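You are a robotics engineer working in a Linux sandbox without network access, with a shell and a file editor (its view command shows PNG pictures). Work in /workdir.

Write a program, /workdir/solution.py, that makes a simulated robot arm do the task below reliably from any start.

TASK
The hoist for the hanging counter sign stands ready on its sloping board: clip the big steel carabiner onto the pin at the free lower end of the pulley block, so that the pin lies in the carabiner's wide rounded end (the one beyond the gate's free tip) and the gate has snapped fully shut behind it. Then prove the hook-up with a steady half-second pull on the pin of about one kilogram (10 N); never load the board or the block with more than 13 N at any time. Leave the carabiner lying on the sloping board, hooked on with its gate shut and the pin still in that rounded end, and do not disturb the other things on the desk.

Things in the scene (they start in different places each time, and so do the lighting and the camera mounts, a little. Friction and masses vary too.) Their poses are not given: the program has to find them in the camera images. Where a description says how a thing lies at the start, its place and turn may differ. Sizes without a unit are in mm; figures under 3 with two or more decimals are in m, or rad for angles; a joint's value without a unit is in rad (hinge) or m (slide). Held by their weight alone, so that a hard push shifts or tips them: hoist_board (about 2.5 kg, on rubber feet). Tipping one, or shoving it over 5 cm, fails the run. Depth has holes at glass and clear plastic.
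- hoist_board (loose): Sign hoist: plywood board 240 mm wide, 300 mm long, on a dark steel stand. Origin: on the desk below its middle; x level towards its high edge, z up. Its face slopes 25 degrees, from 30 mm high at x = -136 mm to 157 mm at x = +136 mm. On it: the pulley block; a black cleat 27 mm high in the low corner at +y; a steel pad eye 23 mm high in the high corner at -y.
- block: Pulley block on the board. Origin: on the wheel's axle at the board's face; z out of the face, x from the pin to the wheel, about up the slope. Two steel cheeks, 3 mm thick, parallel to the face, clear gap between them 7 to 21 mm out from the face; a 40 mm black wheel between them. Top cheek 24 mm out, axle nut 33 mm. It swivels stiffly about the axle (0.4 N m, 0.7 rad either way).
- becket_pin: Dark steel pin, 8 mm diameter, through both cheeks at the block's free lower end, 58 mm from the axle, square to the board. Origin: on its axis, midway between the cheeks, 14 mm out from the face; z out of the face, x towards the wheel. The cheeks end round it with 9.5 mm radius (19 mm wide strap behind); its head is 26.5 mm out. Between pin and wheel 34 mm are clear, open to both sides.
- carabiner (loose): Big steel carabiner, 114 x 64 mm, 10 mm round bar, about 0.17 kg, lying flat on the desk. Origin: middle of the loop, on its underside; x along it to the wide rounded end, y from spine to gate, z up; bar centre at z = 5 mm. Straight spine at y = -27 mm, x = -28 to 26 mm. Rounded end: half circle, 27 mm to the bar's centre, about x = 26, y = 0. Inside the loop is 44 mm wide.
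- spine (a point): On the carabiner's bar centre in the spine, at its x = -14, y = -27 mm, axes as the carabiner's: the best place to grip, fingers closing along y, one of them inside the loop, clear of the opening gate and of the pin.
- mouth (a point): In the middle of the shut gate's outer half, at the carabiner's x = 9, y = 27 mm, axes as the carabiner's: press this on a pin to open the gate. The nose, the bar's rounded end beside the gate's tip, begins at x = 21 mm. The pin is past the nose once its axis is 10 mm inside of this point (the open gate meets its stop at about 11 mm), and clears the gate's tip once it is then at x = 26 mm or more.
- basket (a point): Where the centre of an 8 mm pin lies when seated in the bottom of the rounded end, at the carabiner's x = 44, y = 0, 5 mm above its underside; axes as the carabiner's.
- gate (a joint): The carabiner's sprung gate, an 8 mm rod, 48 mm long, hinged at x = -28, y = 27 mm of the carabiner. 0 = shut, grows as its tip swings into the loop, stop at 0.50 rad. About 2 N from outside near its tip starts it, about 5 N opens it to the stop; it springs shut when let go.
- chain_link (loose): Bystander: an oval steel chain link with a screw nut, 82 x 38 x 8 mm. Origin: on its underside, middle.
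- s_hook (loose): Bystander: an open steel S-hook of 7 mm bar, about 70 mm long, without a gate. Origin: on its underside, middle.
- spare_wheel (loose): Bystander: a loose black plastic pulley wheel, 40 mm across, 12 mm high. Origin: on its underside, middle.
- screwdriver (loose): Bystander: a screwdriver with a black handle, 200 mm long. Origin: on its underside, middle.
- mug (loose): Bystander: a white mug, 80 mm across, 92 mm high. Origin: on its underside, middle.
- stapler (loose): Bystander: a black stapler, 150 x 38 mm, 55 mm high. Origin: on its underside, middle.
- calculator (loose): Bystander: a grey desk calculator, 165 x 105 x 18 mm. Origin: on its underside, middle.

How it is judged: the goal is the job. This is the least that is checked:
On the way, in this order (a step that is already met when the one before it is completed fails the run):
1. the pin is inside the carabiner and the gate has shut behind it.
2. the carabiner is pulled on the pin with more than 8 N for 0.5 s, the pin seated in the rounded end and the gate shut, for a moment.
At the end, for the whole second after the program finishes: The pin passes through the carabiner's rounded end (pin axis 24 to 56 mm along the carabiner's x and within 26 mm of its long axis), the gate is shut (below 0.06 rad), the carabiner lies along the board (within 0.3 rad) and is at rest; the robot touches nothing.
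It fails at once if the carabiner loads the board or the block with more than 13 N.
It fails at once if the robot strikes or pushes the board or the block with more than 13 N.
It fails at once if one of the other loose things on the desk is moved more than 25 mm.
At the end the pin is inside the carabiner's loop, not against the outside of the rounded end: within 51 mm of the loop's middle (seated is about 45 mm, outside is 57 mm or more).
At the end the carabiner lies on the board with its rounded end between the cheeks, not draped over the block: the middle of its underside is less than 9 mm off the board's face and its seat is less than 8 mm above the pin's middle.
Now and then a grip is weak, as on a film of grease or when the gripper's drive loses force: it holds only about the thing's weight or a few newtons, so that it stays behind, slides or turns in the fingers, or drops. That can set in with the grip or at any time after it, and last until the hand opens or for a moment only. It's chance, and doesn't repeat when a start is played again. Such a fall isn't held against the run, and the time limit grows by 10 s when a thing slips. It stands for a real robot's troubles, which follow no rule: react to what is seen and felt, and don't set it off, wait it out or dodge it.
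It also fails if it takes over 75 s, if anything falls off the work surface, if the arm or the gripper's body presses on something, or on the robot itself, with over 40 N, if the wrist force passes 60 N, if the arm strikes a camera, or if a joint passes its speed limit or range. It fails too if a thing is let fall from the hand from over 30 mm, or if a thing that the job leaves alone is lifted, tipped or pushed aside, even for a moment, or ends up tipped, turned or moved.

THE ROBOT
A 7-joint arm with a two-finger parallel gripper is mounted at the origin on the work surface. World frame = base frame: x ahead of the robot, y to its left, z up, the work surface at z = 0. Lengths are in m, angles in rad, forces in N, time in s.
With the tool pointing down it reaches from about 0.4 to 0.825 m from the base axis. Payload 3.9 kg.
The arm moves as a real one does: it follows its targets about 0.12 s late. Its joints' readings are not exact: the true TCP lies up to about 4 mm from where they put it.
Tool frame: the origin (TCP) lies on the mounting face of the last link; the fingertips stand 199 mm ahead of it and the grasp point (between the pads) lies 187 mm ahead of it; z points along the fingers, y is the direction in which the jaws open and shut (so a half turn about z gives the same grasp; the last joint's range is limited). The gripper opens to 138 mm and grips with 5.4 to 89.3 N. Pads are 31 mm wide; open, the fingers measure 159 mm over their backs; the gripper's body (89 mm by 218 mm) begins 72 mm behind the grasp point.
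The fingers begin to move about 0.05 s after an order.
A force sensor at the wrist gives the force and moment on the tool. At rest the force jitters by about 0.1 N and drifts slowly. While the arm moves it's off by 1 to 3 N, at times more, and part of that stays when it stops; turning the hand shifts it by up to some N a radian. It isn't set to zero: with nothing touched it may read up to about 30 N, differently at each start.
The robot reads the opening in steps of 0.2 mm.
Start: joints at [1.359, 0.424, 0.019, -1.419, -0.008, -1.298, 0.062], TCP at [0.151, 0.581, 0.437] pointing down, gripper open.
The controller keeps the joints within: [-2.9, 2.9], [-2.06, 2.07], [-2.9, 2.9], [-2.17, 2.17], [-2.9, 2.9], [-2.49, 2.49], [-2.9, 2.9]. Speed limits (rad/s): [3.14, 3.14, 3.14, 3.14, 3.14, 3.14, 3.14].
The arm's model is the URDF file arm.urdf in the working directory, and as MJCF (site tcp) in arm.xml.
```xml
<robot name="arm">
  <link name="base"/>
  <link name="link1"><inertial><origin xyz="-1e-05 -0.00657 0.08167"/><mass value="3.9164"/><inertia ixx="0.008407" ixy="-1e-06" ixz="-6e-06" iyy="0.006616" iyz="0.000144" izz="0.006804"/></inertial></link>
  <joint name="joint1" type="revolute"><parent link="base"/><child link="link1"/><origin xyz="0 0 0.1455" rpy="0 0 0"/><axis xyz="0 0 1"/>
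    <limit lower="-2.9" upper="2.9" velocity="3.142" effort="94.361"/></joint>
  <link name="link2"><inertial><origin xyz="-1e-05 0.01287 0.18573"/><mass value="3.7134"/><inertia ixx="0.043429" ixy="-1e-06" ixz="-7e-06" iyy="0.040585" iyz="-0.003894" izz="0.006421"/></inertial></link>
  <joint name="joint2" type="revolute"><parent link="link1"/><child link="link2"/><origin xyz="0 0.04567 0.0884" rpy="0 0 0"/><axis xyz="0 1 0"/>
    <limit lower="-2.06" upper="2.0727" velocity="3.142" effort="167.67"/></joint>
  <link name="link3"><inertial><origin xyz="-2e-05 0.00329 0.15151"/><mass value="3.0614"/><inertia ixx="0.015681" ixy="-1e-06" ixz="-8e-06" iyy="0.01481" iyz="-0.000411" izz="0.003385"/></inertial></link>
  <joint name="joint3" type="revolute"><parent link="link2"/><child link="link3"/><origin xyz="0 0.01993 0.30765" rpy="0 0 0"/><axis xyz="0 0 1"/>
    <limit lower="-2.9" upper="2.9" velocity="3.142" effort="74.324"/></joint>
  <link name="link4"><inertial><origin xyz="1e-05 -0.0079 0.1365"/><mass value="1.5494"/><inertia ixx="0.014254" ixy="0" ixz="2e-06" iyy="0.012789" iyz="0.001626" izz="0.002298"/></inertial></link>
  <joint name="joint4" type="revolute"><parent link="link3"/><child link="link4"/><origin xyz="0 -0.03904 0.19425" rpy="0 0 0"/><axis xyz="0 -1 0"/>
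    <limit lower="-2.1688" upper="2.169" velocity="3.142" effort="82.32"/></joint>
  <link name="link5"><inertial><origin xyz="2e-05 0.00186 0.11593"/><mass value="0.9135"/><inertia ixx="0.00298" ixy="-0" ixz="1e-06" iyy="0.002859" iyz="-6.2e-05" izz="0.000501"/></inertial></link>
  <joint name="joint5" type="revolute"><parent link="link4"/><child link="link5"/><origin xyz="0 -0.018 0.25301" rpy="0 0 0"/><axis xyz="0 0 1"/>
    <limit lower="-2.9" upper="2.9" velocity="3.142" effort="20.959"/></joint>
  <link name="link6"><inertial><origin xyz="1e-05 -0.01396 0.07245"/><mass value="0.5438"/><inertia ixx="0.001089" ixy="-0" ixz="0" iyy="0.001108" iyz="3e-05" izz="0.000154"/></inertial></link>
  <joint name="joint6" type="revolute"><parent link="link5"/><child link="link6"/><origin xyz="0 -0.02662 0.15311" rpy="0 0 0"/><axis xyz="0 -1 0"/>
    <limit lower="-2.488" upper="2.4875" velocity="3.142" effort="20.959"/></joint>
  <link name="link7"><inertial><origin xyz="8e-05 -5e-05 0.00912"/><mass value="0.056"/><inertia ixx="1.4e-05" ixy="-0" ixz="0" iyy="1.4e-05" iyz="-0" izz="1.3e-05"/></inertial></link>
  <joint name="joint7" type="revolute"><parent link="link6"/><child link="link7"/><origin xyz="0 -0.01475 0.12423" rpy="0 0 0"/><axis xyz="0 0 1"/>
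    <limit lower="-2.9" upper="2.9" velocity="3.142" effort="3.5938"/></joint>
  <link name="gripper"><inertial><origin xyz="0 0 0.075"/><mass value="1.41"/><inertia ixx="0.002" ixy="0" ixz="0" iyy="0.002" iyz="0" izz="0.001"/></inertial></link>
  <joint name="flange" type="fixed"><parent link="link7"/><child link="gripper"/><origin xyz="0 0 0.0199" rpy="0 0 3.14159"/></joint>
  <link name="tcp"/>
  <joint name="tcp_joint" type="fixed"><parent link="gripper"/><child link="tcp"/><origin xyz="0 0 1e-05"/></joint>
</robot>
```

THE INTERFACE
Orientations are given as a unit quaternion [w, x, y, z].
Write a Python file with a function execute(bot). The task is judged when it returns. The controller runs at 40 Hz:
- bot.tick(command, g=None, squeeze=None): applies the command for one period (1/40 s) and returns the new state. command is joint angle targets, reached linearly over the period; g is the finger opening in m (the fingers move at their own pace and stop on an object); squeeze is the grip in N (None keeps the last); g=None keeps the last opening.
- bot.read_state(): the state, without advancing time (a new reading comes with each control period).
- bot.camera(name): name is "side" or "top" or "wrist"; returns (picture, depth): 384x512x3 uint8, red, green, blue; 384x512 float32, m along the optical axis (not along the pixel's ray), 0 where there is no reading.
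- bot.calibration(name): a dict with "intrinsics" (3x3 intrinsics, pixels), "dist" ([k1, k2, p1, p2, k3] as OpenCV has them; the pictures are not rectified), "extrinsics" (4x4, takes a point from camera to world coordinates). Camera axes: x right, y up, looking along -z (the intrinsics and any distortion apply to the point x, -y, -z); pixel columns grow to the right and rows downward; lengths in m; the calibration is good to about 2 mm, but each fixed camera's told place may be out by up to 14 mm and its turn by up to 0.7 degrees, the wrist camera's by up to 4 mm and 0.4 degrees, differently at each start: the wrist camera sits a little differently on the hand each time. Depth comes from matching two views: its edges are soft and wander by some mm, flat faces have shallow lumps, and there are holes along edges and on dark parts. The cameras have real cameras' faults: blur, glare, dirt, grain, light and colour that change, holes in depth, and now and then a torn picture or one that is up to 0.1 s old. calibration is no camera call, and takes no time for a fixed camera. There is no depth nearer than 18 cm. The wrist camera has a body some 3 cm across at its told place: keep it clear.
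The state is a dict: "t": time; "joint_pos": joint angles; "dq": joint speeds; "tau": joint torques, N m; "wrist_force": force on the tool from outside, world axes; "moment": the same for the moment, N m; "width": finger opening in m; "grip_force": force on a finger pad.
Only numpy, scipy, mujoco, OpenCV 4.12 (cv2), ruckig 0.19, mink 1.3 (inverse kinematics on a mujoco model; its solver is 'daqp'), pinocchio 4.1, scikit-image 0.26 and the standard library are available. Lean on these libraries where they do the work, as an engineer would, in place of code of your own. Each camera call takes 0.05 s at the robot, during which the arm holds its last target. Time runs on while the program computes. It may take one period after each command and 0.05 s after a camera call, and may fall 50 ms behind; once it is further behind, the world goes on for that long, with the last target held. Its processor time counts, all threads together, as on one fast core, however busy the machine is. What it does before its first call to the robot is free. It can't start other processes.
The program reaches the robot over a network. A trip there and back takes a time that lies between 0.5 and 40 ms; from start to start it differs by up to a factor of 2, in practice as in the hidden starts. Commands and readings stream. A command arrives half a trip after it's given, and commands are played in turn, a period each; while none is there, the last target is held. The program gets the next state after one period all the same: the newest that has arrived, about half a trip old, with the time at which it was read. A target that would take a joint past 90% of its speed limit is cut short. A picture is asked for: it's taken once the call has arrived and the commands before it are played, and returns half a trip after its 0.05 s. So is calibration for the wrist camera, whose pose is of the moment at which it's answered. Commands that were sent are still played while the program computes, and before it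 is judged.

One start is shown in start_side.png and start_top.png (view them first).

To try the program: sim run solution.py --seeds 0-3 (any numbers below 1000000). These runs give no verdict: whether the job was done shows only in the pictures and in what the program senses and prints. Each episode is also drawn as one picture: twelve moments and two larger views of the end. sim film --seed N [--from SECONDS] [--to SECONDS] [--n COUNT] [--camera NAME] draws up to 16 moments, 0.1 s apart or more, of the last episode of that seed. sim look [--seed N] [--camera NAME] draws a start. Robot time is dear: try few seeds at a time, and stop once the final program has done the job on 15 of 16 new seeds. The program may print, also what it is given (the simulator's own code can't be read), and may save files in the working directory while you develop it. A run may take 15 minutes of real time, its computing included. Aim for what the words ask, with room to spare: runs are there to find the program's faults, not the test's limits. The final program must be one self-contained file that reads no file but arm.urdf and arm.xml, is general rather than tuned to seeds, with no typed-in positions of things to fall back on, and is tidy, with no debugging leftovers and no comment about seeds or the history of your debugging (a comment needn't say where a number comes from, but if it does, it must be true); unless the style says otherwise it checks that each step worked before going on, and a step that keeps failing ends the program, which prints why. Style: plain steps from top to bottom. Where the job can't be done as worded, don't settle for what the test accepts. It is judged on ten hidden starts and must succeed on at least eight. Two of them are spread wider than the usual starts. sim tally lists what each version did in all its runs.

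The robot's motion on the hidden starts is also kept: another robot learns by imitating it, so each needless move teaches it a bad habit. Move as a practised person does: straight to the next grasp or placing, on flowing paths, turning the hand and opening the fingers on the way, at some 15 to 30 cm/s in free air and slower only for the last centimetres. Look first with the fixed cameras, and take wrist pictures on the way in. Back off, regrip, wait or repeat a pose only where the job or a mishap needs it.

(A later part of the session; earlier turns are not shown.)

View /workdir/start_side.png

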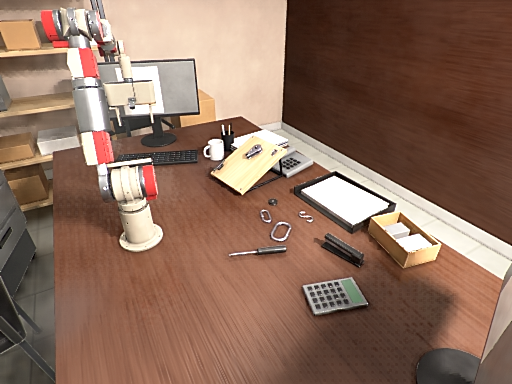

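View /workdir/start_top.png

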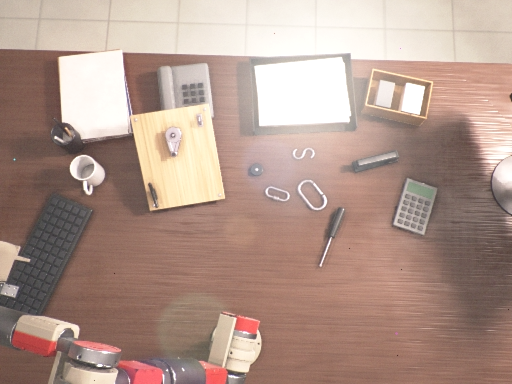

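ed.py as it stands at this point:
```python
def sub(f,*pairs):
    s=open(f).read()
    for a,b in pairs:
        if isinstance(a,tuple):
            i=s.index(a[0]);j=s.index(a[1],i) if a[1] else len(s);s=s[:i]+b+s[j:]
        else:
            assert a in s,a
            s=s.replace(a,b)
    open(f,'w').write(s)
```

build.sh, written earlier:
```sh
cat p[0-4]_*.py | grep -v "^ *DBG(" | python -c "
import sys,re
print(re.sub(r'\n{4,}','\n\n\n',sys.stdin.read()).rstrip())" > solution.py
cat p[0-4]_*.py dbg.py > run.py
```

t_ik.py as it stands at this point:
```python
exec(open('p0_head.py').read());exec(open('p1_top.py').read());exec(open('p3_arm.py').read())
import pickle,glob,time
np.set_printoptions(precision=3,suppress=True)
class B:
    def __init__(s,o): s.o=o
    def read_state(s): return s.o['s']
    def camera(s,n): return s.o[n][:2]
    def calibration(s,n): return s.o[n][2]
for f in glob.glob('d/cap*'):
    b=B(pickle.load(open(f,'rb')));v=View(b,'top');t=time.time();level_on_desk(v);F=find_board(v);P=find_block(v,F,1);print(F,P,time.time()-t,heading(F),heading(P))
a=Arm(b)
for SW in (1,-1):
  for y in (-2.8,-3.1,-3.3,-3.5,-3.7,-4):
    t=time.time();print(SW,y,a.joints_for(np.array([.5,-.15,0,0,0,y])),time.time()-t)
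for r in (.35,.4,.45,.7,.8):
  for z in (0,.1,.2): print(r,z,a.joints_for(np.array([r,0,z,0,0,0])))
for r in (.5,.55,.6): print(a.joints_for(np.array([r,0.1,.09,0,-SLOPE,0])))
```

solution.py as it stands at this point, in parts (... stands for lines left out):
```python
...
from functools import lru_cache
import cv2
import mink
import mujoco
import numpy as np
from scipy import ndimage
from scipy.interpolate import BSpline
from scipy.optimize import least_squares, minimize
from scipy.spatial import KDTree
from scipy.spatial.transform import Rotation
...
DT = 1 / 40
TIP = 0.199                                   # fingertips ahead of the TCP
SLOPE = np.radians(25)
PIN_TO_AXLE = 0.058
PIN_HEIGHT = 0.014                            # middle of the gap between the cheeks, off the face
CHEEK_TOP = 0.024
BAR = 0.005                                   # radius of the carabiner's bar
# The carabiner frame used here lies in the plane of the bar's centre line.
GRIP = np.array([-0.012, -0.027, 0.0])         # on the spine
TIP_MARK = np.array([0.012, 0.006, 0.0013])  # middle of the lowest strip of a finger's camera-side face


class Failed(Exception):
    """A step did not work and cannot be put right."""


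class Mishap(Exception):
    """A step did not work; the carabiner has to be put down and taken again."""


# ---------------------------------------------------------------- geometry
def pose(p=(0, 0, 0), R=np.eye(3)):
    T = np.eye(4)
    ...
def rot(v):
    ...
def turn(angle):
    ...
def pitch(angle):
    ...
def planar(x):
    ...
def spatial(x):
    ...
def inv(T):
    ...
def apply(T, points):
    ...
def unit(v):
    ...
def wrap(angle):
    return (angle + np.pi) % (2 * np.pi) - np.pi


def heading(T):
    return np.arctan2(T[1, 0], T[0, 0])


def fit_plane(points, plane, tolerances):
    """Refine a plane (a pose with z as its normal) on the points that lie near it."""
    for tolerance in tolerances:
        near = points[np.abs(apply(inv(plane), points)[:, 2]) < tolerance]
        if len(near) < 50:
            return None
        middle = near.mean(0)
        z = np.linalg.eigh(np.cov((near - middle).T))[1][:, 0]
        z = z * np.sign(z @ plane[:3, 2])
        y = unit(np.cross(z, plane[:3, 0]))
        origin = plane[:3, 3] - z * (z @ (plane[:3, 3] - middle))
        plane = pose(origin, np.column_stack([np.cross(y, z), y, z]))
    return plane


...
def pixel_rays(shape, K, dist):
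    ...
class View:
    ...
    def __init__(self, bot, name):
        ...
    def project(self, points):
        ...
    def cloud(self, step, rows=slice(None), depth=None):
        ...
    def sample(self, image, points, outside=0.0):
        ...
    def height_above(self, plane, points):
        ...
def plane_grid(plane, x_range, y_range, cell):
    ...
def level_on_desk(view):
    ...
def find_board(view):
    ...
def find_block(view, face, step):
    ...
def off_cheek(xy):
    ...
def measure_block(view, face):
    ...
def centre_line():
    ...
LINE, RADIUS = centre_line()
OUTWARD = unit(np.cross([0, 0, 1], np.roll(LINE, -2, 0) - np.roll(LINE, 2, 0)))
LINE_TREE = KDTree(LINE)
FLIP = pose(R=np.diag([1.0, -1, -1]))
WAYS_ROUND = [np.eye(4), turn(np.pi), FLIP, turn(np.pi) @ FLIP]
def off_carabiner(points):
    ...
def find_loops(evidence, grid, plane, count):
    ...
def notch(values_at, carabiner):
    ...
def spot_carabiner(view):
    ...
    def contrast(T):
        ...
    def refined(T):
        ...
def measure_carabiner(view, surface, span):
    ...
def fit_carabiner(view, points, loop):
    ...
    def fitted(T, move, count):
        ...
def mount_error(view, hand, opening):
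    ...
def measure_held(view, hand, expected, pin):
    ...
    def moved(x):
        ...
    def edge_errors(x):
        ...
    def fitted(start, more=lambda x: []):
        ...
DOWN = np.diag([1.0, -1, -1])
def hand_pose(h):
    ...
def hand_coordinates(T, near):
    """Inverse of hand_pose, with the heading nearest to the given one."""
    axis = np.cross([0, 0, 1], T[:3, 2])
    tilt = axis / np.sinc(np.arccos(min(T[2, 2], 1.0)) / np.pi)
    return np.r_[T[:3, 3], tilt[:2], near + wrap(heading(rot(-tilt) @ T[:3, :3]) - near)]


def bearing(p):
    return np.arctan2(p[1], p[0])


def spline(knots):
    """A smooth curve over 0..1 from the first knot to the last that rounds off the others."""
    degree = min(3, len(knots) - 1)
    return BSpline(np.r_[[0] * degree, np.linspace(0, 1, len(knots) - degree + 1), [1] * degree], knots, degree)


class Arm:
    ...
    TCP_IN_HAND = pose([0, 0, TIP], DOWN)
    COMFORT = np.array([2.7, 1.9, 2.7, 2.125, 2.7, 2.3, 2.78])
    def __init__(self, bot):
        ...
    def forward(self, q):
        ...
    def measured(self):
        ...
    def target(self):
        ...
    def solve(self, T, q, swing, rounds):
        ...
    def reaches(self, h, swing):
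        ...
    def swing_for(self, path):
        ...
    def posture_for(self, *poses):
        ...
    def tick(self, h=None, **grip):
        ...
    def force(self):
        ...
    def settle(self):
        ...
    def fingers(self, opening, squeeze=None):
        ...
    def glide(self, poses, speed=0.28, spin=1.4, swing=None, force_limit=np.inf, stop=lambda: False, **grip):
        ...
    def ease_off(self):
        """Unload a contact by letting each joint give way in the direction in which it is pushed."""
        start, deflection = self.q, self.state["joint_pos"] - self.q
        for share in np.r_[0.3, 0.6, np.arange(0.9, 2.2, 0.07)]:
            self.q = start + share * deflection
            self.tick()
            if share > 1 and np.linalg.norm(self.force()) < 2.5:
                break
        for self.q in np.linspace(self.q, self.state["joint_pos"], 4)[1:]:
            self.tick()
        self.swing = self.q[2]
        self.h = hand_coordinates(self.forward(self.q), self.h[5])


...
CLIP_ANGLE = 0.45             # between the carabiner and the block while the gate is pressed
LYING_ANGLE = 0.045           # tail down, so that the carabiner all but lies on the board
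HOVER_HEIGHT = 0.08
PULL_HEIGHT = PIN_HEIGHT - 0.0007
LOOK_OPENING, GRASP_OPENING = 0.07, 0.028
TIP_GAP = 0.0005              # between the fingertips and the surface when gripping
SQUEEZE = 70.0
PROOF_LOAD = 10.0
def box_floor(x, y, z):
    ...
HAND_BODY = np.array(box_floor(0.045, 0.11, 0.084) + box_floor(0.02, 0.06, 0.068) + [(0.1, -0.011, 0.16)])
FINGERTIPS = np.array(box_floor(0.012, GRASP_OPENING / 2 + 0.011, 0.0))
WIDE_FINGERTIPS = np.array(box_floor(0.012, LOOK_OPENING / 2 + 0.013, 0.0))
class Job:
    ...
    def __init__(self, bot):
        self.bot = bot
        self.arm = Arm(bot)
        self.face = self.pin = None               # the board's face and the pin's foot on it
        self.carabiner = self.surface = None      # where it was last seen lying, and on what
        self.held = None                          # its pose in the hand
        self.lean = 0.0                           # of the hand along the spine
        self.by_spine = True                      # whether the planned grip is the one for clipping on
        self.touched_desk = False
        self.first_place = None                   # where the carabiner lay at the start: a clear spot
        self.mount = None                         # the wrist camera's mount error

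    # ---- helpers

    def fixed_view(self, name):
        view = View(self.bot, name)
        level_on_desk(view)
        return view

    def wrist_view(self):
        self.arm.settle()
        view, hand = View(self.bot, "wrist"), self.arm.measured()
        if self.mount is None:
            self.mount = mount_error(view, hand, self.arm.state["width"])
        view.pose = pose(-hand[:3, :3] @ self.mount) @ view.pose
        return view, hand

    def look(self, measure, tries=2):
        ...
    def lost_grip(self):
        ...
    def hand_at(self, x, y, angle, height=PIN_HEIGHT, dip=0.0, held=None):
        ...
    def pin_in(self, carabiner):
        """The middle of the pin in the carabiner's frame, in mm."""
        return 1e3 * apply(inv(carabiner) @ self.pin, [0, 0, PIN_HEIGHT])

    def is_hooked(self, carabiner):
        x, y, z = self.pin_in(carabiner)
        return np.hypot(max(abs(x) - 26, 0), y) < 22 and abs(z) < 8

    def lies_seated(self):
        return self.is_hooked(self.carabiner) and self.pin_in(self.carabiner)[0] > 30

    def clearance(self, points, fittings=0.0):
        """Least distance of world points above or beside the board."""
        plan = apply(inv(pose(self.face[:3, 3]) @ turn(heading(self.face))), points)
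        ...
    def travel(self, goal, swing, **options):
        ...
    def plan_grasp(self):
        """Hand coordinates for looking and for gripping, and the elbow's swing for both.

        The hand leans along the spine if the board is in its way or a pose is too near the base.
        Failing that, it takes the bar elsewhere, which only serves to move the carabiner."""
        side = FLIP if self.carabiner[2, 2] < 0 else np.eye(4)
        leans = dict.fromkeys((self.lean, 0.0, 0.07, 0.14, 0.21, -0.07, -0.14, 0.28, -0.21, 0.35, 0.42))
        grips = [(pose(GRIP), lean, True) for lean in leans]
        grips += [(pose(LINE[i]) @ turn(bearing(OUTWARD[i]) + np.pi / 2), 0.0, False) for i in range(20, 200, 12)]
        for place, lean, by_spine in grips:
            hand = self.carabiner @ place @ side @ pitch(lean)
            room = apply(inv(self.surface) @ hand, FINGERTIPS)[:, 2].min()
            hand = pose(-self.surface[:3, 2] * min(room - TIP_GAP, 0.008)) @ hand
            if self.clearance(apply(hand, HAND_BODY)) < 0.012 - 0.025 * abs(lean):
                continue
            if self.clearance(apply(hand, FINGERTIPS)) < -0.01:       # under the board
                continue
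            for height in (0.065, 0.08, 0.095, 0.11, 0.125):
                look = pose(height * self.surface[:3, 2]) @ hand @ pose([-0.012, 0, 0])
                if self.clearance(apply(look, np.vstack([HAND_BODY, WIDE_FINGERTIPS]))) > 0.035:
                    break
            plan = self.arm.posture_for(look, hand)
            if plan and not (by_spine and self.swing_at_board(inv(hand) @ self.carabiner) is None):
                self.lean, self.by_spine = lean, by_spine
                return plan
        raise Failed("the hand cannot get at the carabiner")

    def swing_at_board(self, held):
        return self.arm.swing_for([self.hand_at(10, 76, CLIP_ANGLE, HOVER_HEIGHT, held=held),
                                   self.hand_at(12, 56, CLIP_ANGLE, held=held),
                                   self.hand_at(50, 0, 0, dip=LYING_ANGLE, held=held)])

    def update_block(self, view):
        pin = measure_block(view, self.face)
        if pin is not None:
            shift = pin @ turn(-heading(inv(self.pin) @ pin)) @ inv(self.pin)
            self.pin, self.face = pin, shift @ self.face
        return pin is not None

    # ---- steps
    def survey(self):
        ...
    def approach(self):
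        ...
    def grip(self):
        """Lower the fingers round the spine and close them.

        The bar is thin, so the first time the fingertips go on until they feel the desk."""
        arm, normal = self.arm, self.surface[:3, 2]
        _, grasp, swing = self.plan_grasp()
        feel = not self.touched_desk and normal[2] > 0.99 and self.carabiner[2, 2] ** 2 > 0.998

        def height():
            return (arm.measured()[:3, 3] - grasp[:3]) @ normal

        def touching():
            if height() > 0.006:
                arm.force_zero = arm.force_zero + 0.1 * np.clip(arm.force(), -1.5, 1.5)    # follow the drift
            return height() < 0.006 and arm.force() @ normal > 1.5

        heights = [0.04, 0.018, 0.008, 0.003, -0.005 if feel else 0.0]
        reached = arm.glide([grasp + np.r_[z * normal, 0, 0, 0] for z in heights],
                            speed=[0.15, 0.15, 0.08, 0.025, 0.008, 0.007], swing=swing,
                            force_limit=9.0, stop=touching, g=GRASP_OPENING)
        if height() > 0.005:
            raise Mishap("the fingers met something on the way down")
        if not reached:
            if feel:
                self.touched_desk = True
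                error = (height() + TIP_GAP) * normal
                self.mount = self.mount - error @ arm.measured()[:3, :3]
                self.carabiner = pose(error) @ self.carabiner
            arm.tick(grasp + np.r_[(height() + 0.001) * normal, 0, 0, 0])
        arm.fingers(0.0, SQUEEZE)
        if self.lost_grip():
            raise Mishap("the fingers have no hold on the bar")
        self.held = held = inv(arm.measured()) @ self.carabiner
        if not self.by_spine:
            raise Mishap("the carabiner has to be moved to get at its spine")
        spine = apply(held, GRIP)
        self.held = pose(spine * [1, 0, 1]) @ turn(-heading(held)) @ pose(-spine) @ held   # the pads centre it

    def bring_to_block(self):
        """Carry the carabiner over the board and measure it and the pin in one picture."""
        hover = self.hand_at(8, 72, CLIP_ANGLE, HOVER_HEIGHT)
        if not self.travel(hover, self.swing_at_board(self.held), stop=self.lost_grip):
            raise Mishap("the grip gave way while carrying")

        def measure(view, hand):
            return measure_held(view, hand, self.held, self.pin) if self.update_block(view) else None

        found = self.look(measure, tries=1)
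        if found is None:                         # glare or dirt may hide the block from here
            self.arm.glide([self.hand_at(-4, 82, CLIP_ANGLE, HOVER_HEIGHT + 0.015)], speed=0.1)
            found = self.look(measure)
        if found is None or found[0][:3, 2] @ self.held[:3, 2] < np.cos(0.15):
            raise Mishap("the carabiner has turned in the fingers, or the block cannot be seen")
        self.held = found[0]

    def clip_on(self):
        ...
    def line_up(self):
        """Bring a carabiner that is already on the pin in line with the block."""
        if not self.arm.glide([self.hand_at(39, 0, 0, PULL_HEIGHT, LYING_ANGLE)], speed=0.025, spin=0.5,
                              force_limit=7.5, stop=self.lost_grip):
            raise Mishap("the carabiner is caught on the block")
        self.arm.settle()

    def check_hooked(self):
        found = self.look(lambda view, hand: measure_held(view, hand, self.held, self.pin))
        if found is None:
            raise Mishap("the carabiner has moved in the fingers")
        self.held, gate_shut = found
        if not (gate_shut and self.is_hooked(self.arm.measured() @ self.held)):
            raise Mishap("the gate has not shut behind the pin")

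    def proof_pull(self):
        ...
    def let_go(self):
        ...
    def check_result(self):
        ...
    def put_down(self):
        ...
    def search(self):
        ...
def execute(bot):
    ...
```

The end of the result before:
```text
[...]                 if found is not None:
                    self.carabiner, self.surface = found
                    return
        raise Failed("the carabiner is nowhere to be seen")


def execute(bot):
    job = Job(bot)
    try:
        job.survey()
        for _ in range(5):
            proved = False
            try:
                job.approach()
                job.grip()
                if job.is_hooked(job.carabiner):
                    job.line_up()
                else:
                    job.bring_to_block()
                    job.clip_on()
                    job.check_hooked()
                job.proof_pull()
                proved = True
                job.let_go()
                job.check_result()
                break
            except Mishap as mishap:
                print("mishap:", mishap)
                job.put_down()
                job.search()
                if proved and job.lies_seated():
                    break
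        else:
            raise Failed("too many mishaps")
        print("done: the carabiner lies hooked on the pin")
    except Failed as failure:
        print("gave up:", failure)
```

```bash
cd /workdir; python - <<'E'
from ed import sub
sub('p0_head.py',(("# The carabiner frame used","\n\nclass Failed"),'''TIP_MARK = np.array([0.012, 0.006, 0.0013])   # lowest strip of a finger's camera-side face, from its pad's tip
# The carabiner's frame used here has its origin in the plane of the bar's centre line.
GRIP = np.array([-0.012, -0.027, 0.0])        # on the spine
BASKET = np.array([0.044, 0.0, 0.0])          # the seated pin
'''),("def fit_plane(",'''def bearing(p):
    return np.arctan2(p[1], p[0])


def fit_plane('''))
sub('p3_arm.py',('''def bearing(p):
    return np.arctan2(p[1], p[0])


''',''),('''        for self.q in np.linspace(self.q, self.state["joint_pos"], 4)[1:]:
''','''        for q in np.linspace(self.q, self.state["joint_pos"], 4)[1:]:
            self.q = q
'''))
sub('p4_job.py',
('''            if self.clearance(apply(hand, FINGERTIPS)) < -0.01:       # under the board''','''            if self.on_desk() and self.clearance(apply(hand, FINGERTIPS)) < 0.002:'''),
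("normal[2] > 0.99 and self.carabiner[2, 2] ** 2 > 0.998","self.on_desk() and abs(self.carabiner[2, 2]) > 0.999"),
("    def lies_seated(",'''    def on_desk(self):
        return self.surface[2, 2] > 0.99

    def lies_seated('''),
(("            if plan and not (by_spine","        raise Failed(\"the hand cannot"),'''            board_swing = self.swing_at_board(inv(hand) @ self.carabiner) if plan and by_spine else 0.0
            if plan and board_swing is not None:
                DBG('plan lean',lean,by_spine,'swing',plan[2],'clear',self.clearance(apply(hand, HAND_BODY)).round(3))
                self.lean, self.by_spine, self.board_swing = lean, by_spine, board_swing
                return plan
'''),
("self.travel(hover, self.swing_at_board(self.held),","self.travel(hover, self.board_swing,"),
("        self.touched_desk = False\n","        self.board_swing = 0.0                    # the elbow's swing at the board with that grip\n        self.touched_desk = False\n"),
("self.hand_at(50, 0, 0,","self.hand_at(54, 0, 0,"),
("    def swing_at_board(self, held):\n",'    def swing_at_board(self, held):\n        """The elbow\'s swing that reaches from the hover to the end of the pull, or None."""\n'),
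("    def update_block(self, view):\n",'    def update_block(self, view):\n        """Correct the pin and the face from a wrist view; returns whether the block was seen."""\n'),
("    def check_hooked(self):\n",'    def check_hooked(self):\n        """The pin must be inside the loop and the gate shut."""\n'),
("    def wrist_view(self):\n",'    def wrist_view(self):\n        """A wrist picture at rest, corrected for the camera\'s mount error, and the hand\'s pose."""\n'))
import pickle,glob,numpy as np
for f in glob.glob('d/log*'):
    L=pickle.load(open(f,'rb'));q=np.abs([x[0]['joint_pos'] for x in L['ticks']]).max(0);print(q[[3,6]].round(3),end=' ')
E
bash build.sh; python -m pyflakes solution.py 2>/dev/null; grep -c DBG solution.py; sim run solution.py --seeds 100-105
```

```text
[2.091 2.213] [2.131 2.763] [2.096 2.755] [2.093 2.218] [2.099 2.747] [2.119 2.74 ] [2.147 2.199] [2.104 2.239] [2.11  2.338] [2.121 2.655] [2.129 2.696] [2.141 1.39 ] [2.138 2.703] [2.125 2.315] [2.107 2.198] 0
seed 100: ran (20.82 s, 0.38 s of it while the program computed)
  peaks (forces smoothed over 0.04 s; joint_speed as a share of its limit): {'wrist_N': 9.24, 'joint_speed': 0.46}
  printed:
    proof pull held at 9.7 N
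    done: the carabiner lies hooked on the pin
seed 101: ran (20.91 s, 0.44 s of it while the program computed)
  peaks (forces smoothed over 0.04 s; joint_speed as a share of its limit): {'wrist_N': 9.34, 'joint_speed': 0.36}
  printed:
    proof pull held at 10.0 N
    done: the carabiner lies hooked on the pin
seed 102: ran (21.63 s, 0.33 s of it while the program computed)
  peaks (forces smoothed over 0.04 s; joint_speed as a share of its limit): {'wrist_N': 9.67, 'joint_speed': 0.39}
  printed:
    proof pull held at 9.5 N
    done: the carabiner lies hooked on the pin
seed 103: ran (20.36 s, 0.48 s of it while the program computed)
  peaks (forces smoothed over 0.04 s; joint_speed as a share of its limit): {'wrist_N': 9.2, 'joint_speed': 0.44}
  printed:
    proof pull held at 9.7 N
    done: the carabiner lies hooked on the pin
seed 104: ran (21.86 s, 0.43 s of it while the program computed)
  peaks (forces smoothed over 0.04 s; joint_speed as a share of its limit): {'wrist_N': 9.54, 'joint_speed': 0.45}
  printed:
    proof pull held at 10.1 N
    done: the carabiner lies hooked on the pin
seed 105: ran (21.06 s, 0.4 s of it while the program computed)
  peaks (forces smoothed over 0.04 s; joint_speed as a share of its limit): {'wrist_N': 9.41, 'joint_speed': 0.44}
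  printed:
    proof pull held at 10.0 N
    done: the carabiner lies hooked on the pin
seed 100 drawn, picture: /workdir/pics/film_35_100.png
seed 101 drawn, picture: /workdir/pics/film_35_101.png
seed 102 drawn, picture: /workdir/pics/film_35_102.png
seed 103 drawn, picture: /workdir/pics/film_35_103.png
seed 104 drawn, picture: /workdir/pics/film_35_104.png
seed 105 drawn, picture: /workdir/pics/film_35_105.png
6 run
```

```bash
cd /workdir; sim run solution.py --seeds 106-110 | grep -v drawn; sim run solution.py --seeds 111-115 | grep -v drawn; sim tally | tail -3; python -c "
import cv2,glob,numpy as np
I=[]
for s in range(100,116):
    i=cv2.imread(sorted(glob.glob(f'pics/film_*_{s}.png'))[-1])[675:1045,60:444].copy();cv2.putText(i,str(s),(300,360),0,.8,(0,0,255),2);I.append(i)
cv2.imwrite('d/m.png',np.vstack([np.hstack(I[i:i+4]) for i in range(0,16,4)]))"
```

View /workdir/d/m.png

```text
seed 106: ran (21.23 s, 0.36 s of it while the program computed)
  peaks (forces smoothed over 0.04 s; joint_speed as a share of its limit): {'wrist_N': 9.52, 'joint_speed': 0.45}
  printed:
    proof pull held at 10.0 N
    done: the carabiner lies hooked on the pin
seed 107: ran (38.66 s, 0.79 s of it while the program computed)
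  peaks (forces smoothed over 0.04 s; joint_speed as a share of its limit): {'wrist_N': 9.36, 'joint_speed': 0.51}
  printed:
    mishap: the carabiner has turned in the fingers, or the block cannot be seen
    mishap: the grip gave way while carrying
    proof pull held at 9.6 N
    done: the carabiner lies hooked on the pin
seed 108: ran (20.15 s, 0.4 s of it while the program computed)
  peaks (forces smoothed over 0.04 s; joint_speed as a share of its limit): {'wrist_N': 9.72, 'joint_speed': 0.5}
  printed:
    proof pull held at 9.7 N
    done: the carabiner lies hooked on the pin
seed 109: ran (21.8 s, 0.36 s of it while the program computed)
  peaks (forces smoothed over 0.04 s; joint_speed as a share of its limit): {'wrist_N': 9.23, 'joint_speed': 0.59}
  printed:
    proof pull held at 9.9 N
    done: the carabiner lies hooked on the pin
seed 110: ran (20.72 s, 0.32 s of it while the program computed)
  peaks (forces smoothed over 0.04 s; joint_speed as a share of its limit): {'wrist_N': 12.52, 'joint_speed': 0.42}
  printed:
    proof pull held at 9.6 N
    done: the carabiner lies hooked on the pin
5 run
seed 111: ran (21.57 s, 0.47 s of it while the program computed)
  peaks (forces smoothed over 0.04 s; joint_speed as a share of its limit): {'wrist_N': 9.78, 'joint_speed': 0.48}
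  printed:
    proof pull held at 9.8 N
    done: the carabiner lies hooked on the pin
seed 112: ran (21.06 s, 0.39 s of it while the program computed)
  peaks (forces smoothed over 0.04 s; joint_speed as a share of its limit): {'wrist_N': 9.92, 'joint_speed': 0.48}
  printed:
    proof pull held at 9.9 N
    done: the carabiner lies hooked on the pin
seed 113: ran (20.37 s, 0.45 s of it while the program computed)
  peaks (forces smoothed over 0.04 s; joint_speed as a share of its limit): {'wrist_N': 9.26, 'joint_speed': 0.41}
  printed:
    proof pull held at 10.0 N
    done: the carabiner lies hooked on the pin
seed 114: ran (20.82 s, 0.48 s of it while the program computed)
  peaks (forces smoothed over 0.04 s; joint_speed as a share of its limit): {'wrist_N': 9.54, 'joint_speed': 0.32}
  printed:
    proof pull held at 10.0 N
    done: the carabiner lies hooked on the pin
seed 115: ran (21.85 s, 0.39 s of it while the program computed)
  peaks (forces smoothed over 0.04 s; joint_speed as a share of its limit): {'wrist_N': 9.24, 'joint_speed': 0.39}
  printed:
    proof pull held at 9.7 N
    done: the carabiner lies hooked on the pin
5 run
version 14, run_inj.py: 1 runs, on seeds 6; peak wrist force 10 N, highest fall 0 mm, largest shift of a thing to be left alone 0 mm
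version 15, run.py: 4 runs, on seeds 19-20,23,31; peak wrist force 10 N, highest fall 1 mm, largest shift of a thing to be left alone 0 mm
version 16, solution.py as it stands: 16 runs, on seeds 100-115; peak wrist force 12 N, highest fall 1 mm, largest shift of a thing to be left alone 0 mm
```

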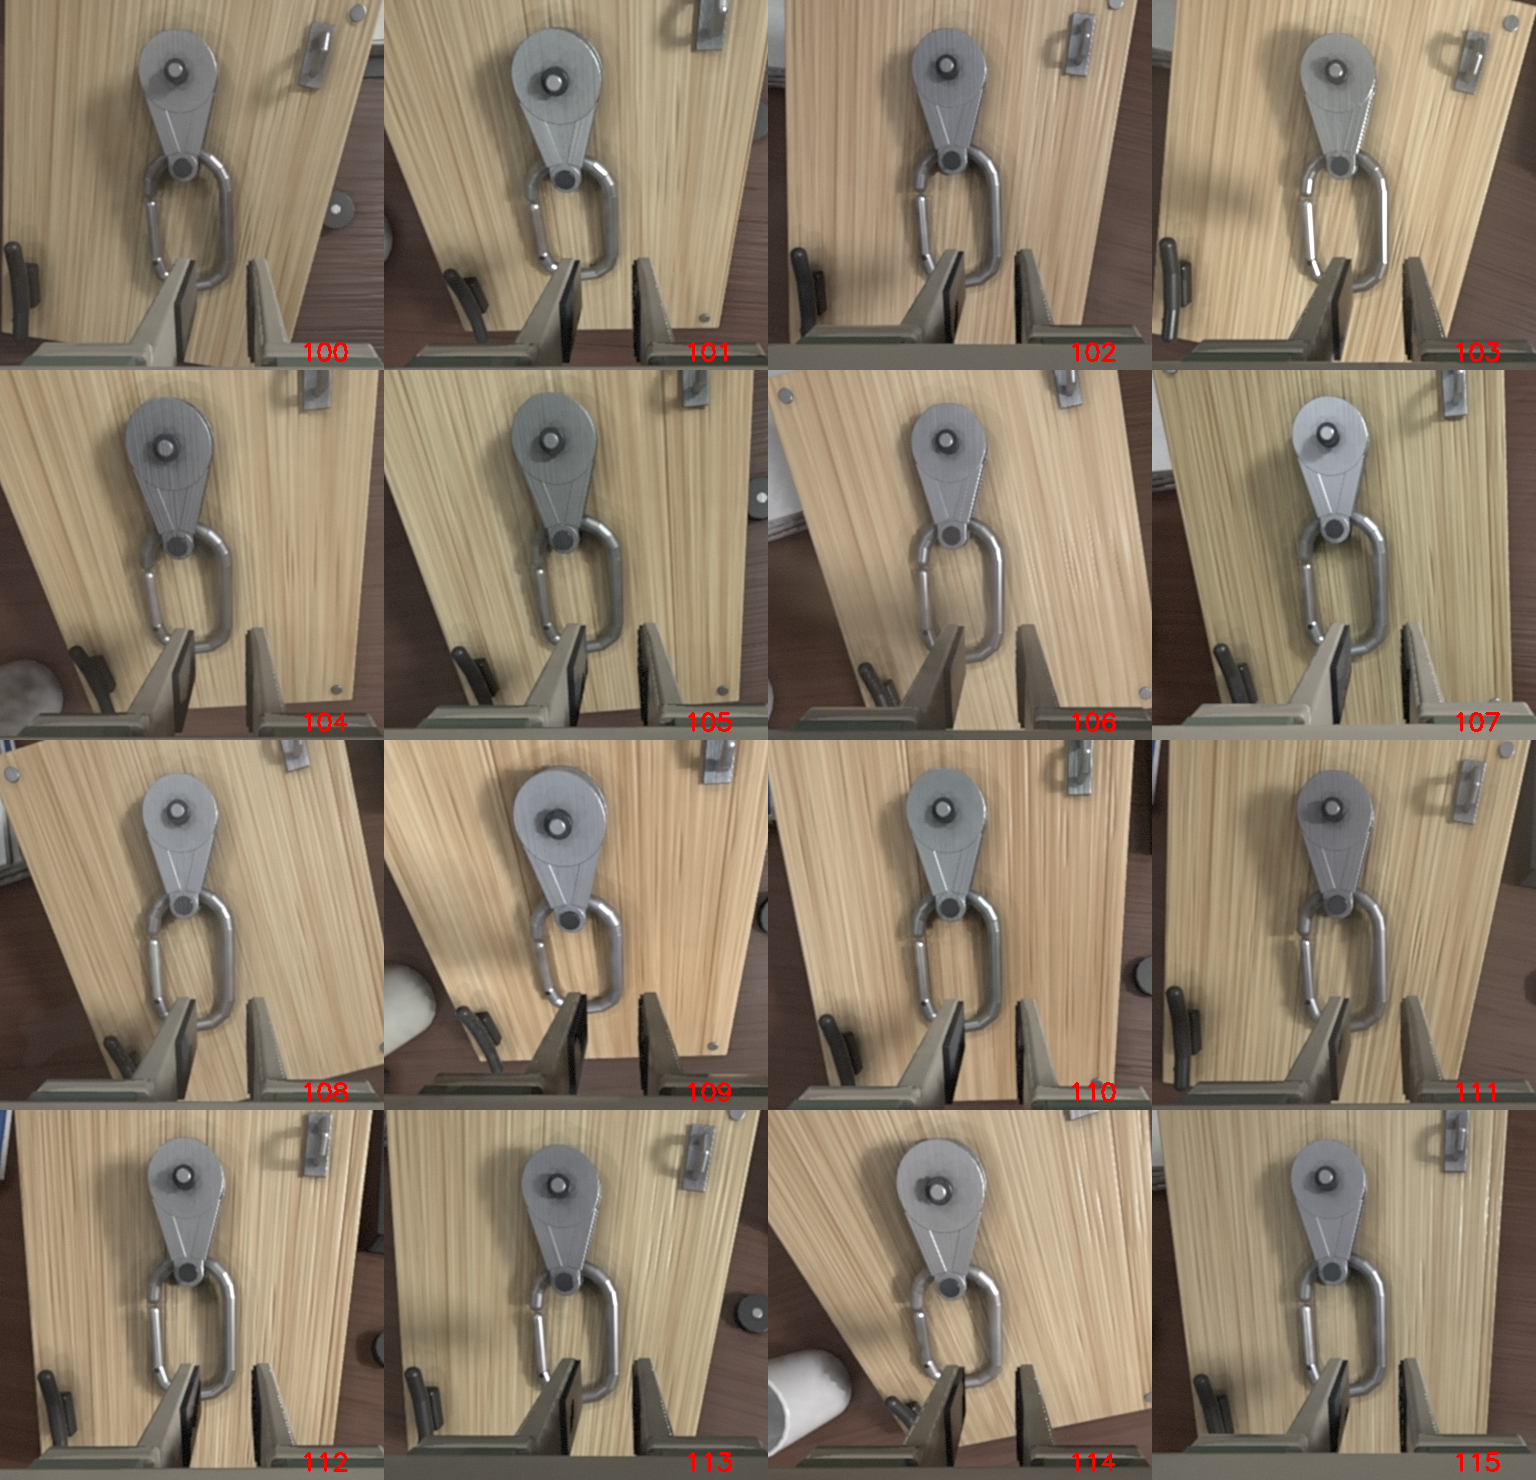

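```bash
cd /workdir; p=$(sim film --seed 107 --from 7 --to 23 --n 16 --camera wrist | grep -o '/workdir.*png'); cp $p d/m.png; grep -n -i -E "seed|pickle|open\(|DBG" solution.py; wc -l solution.py
```

View /workdir/d/m.png

```text
974 solution.py
```

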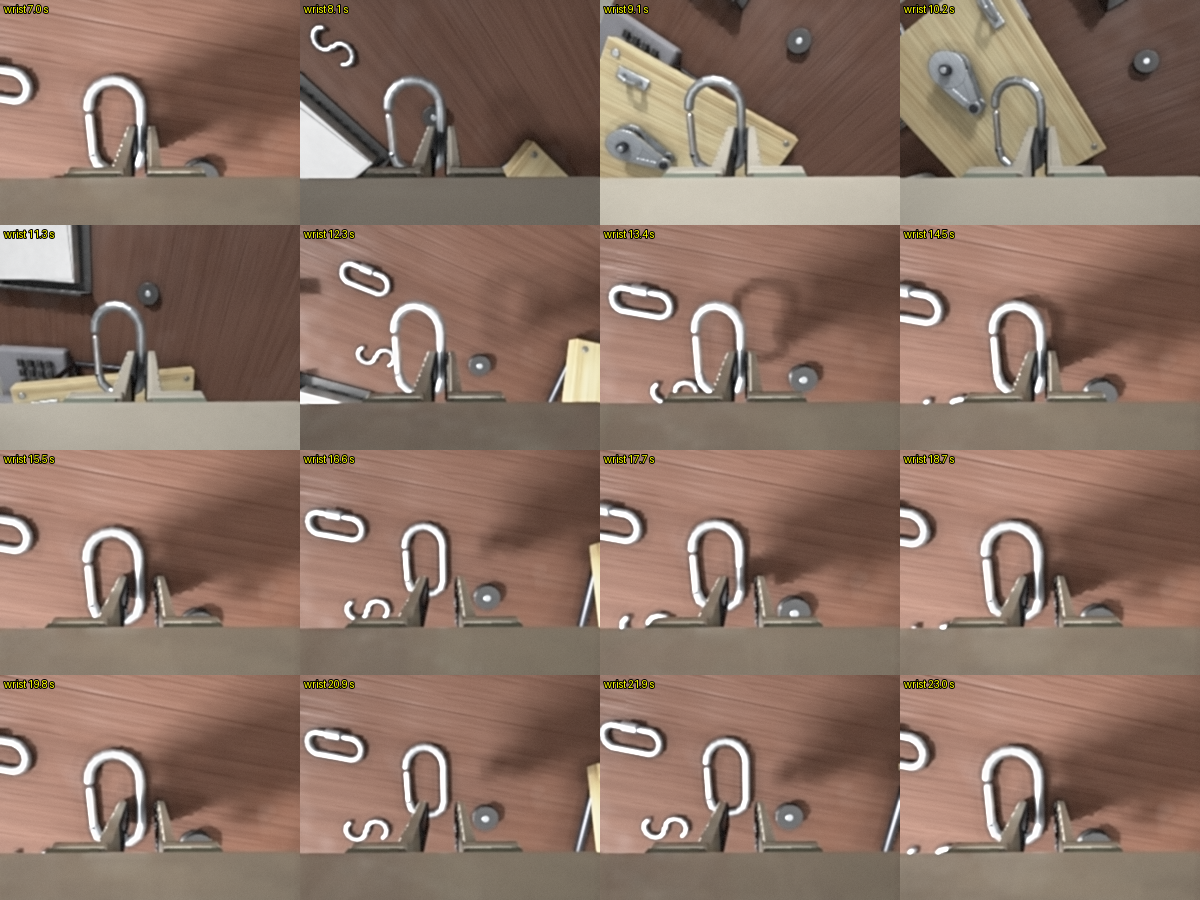

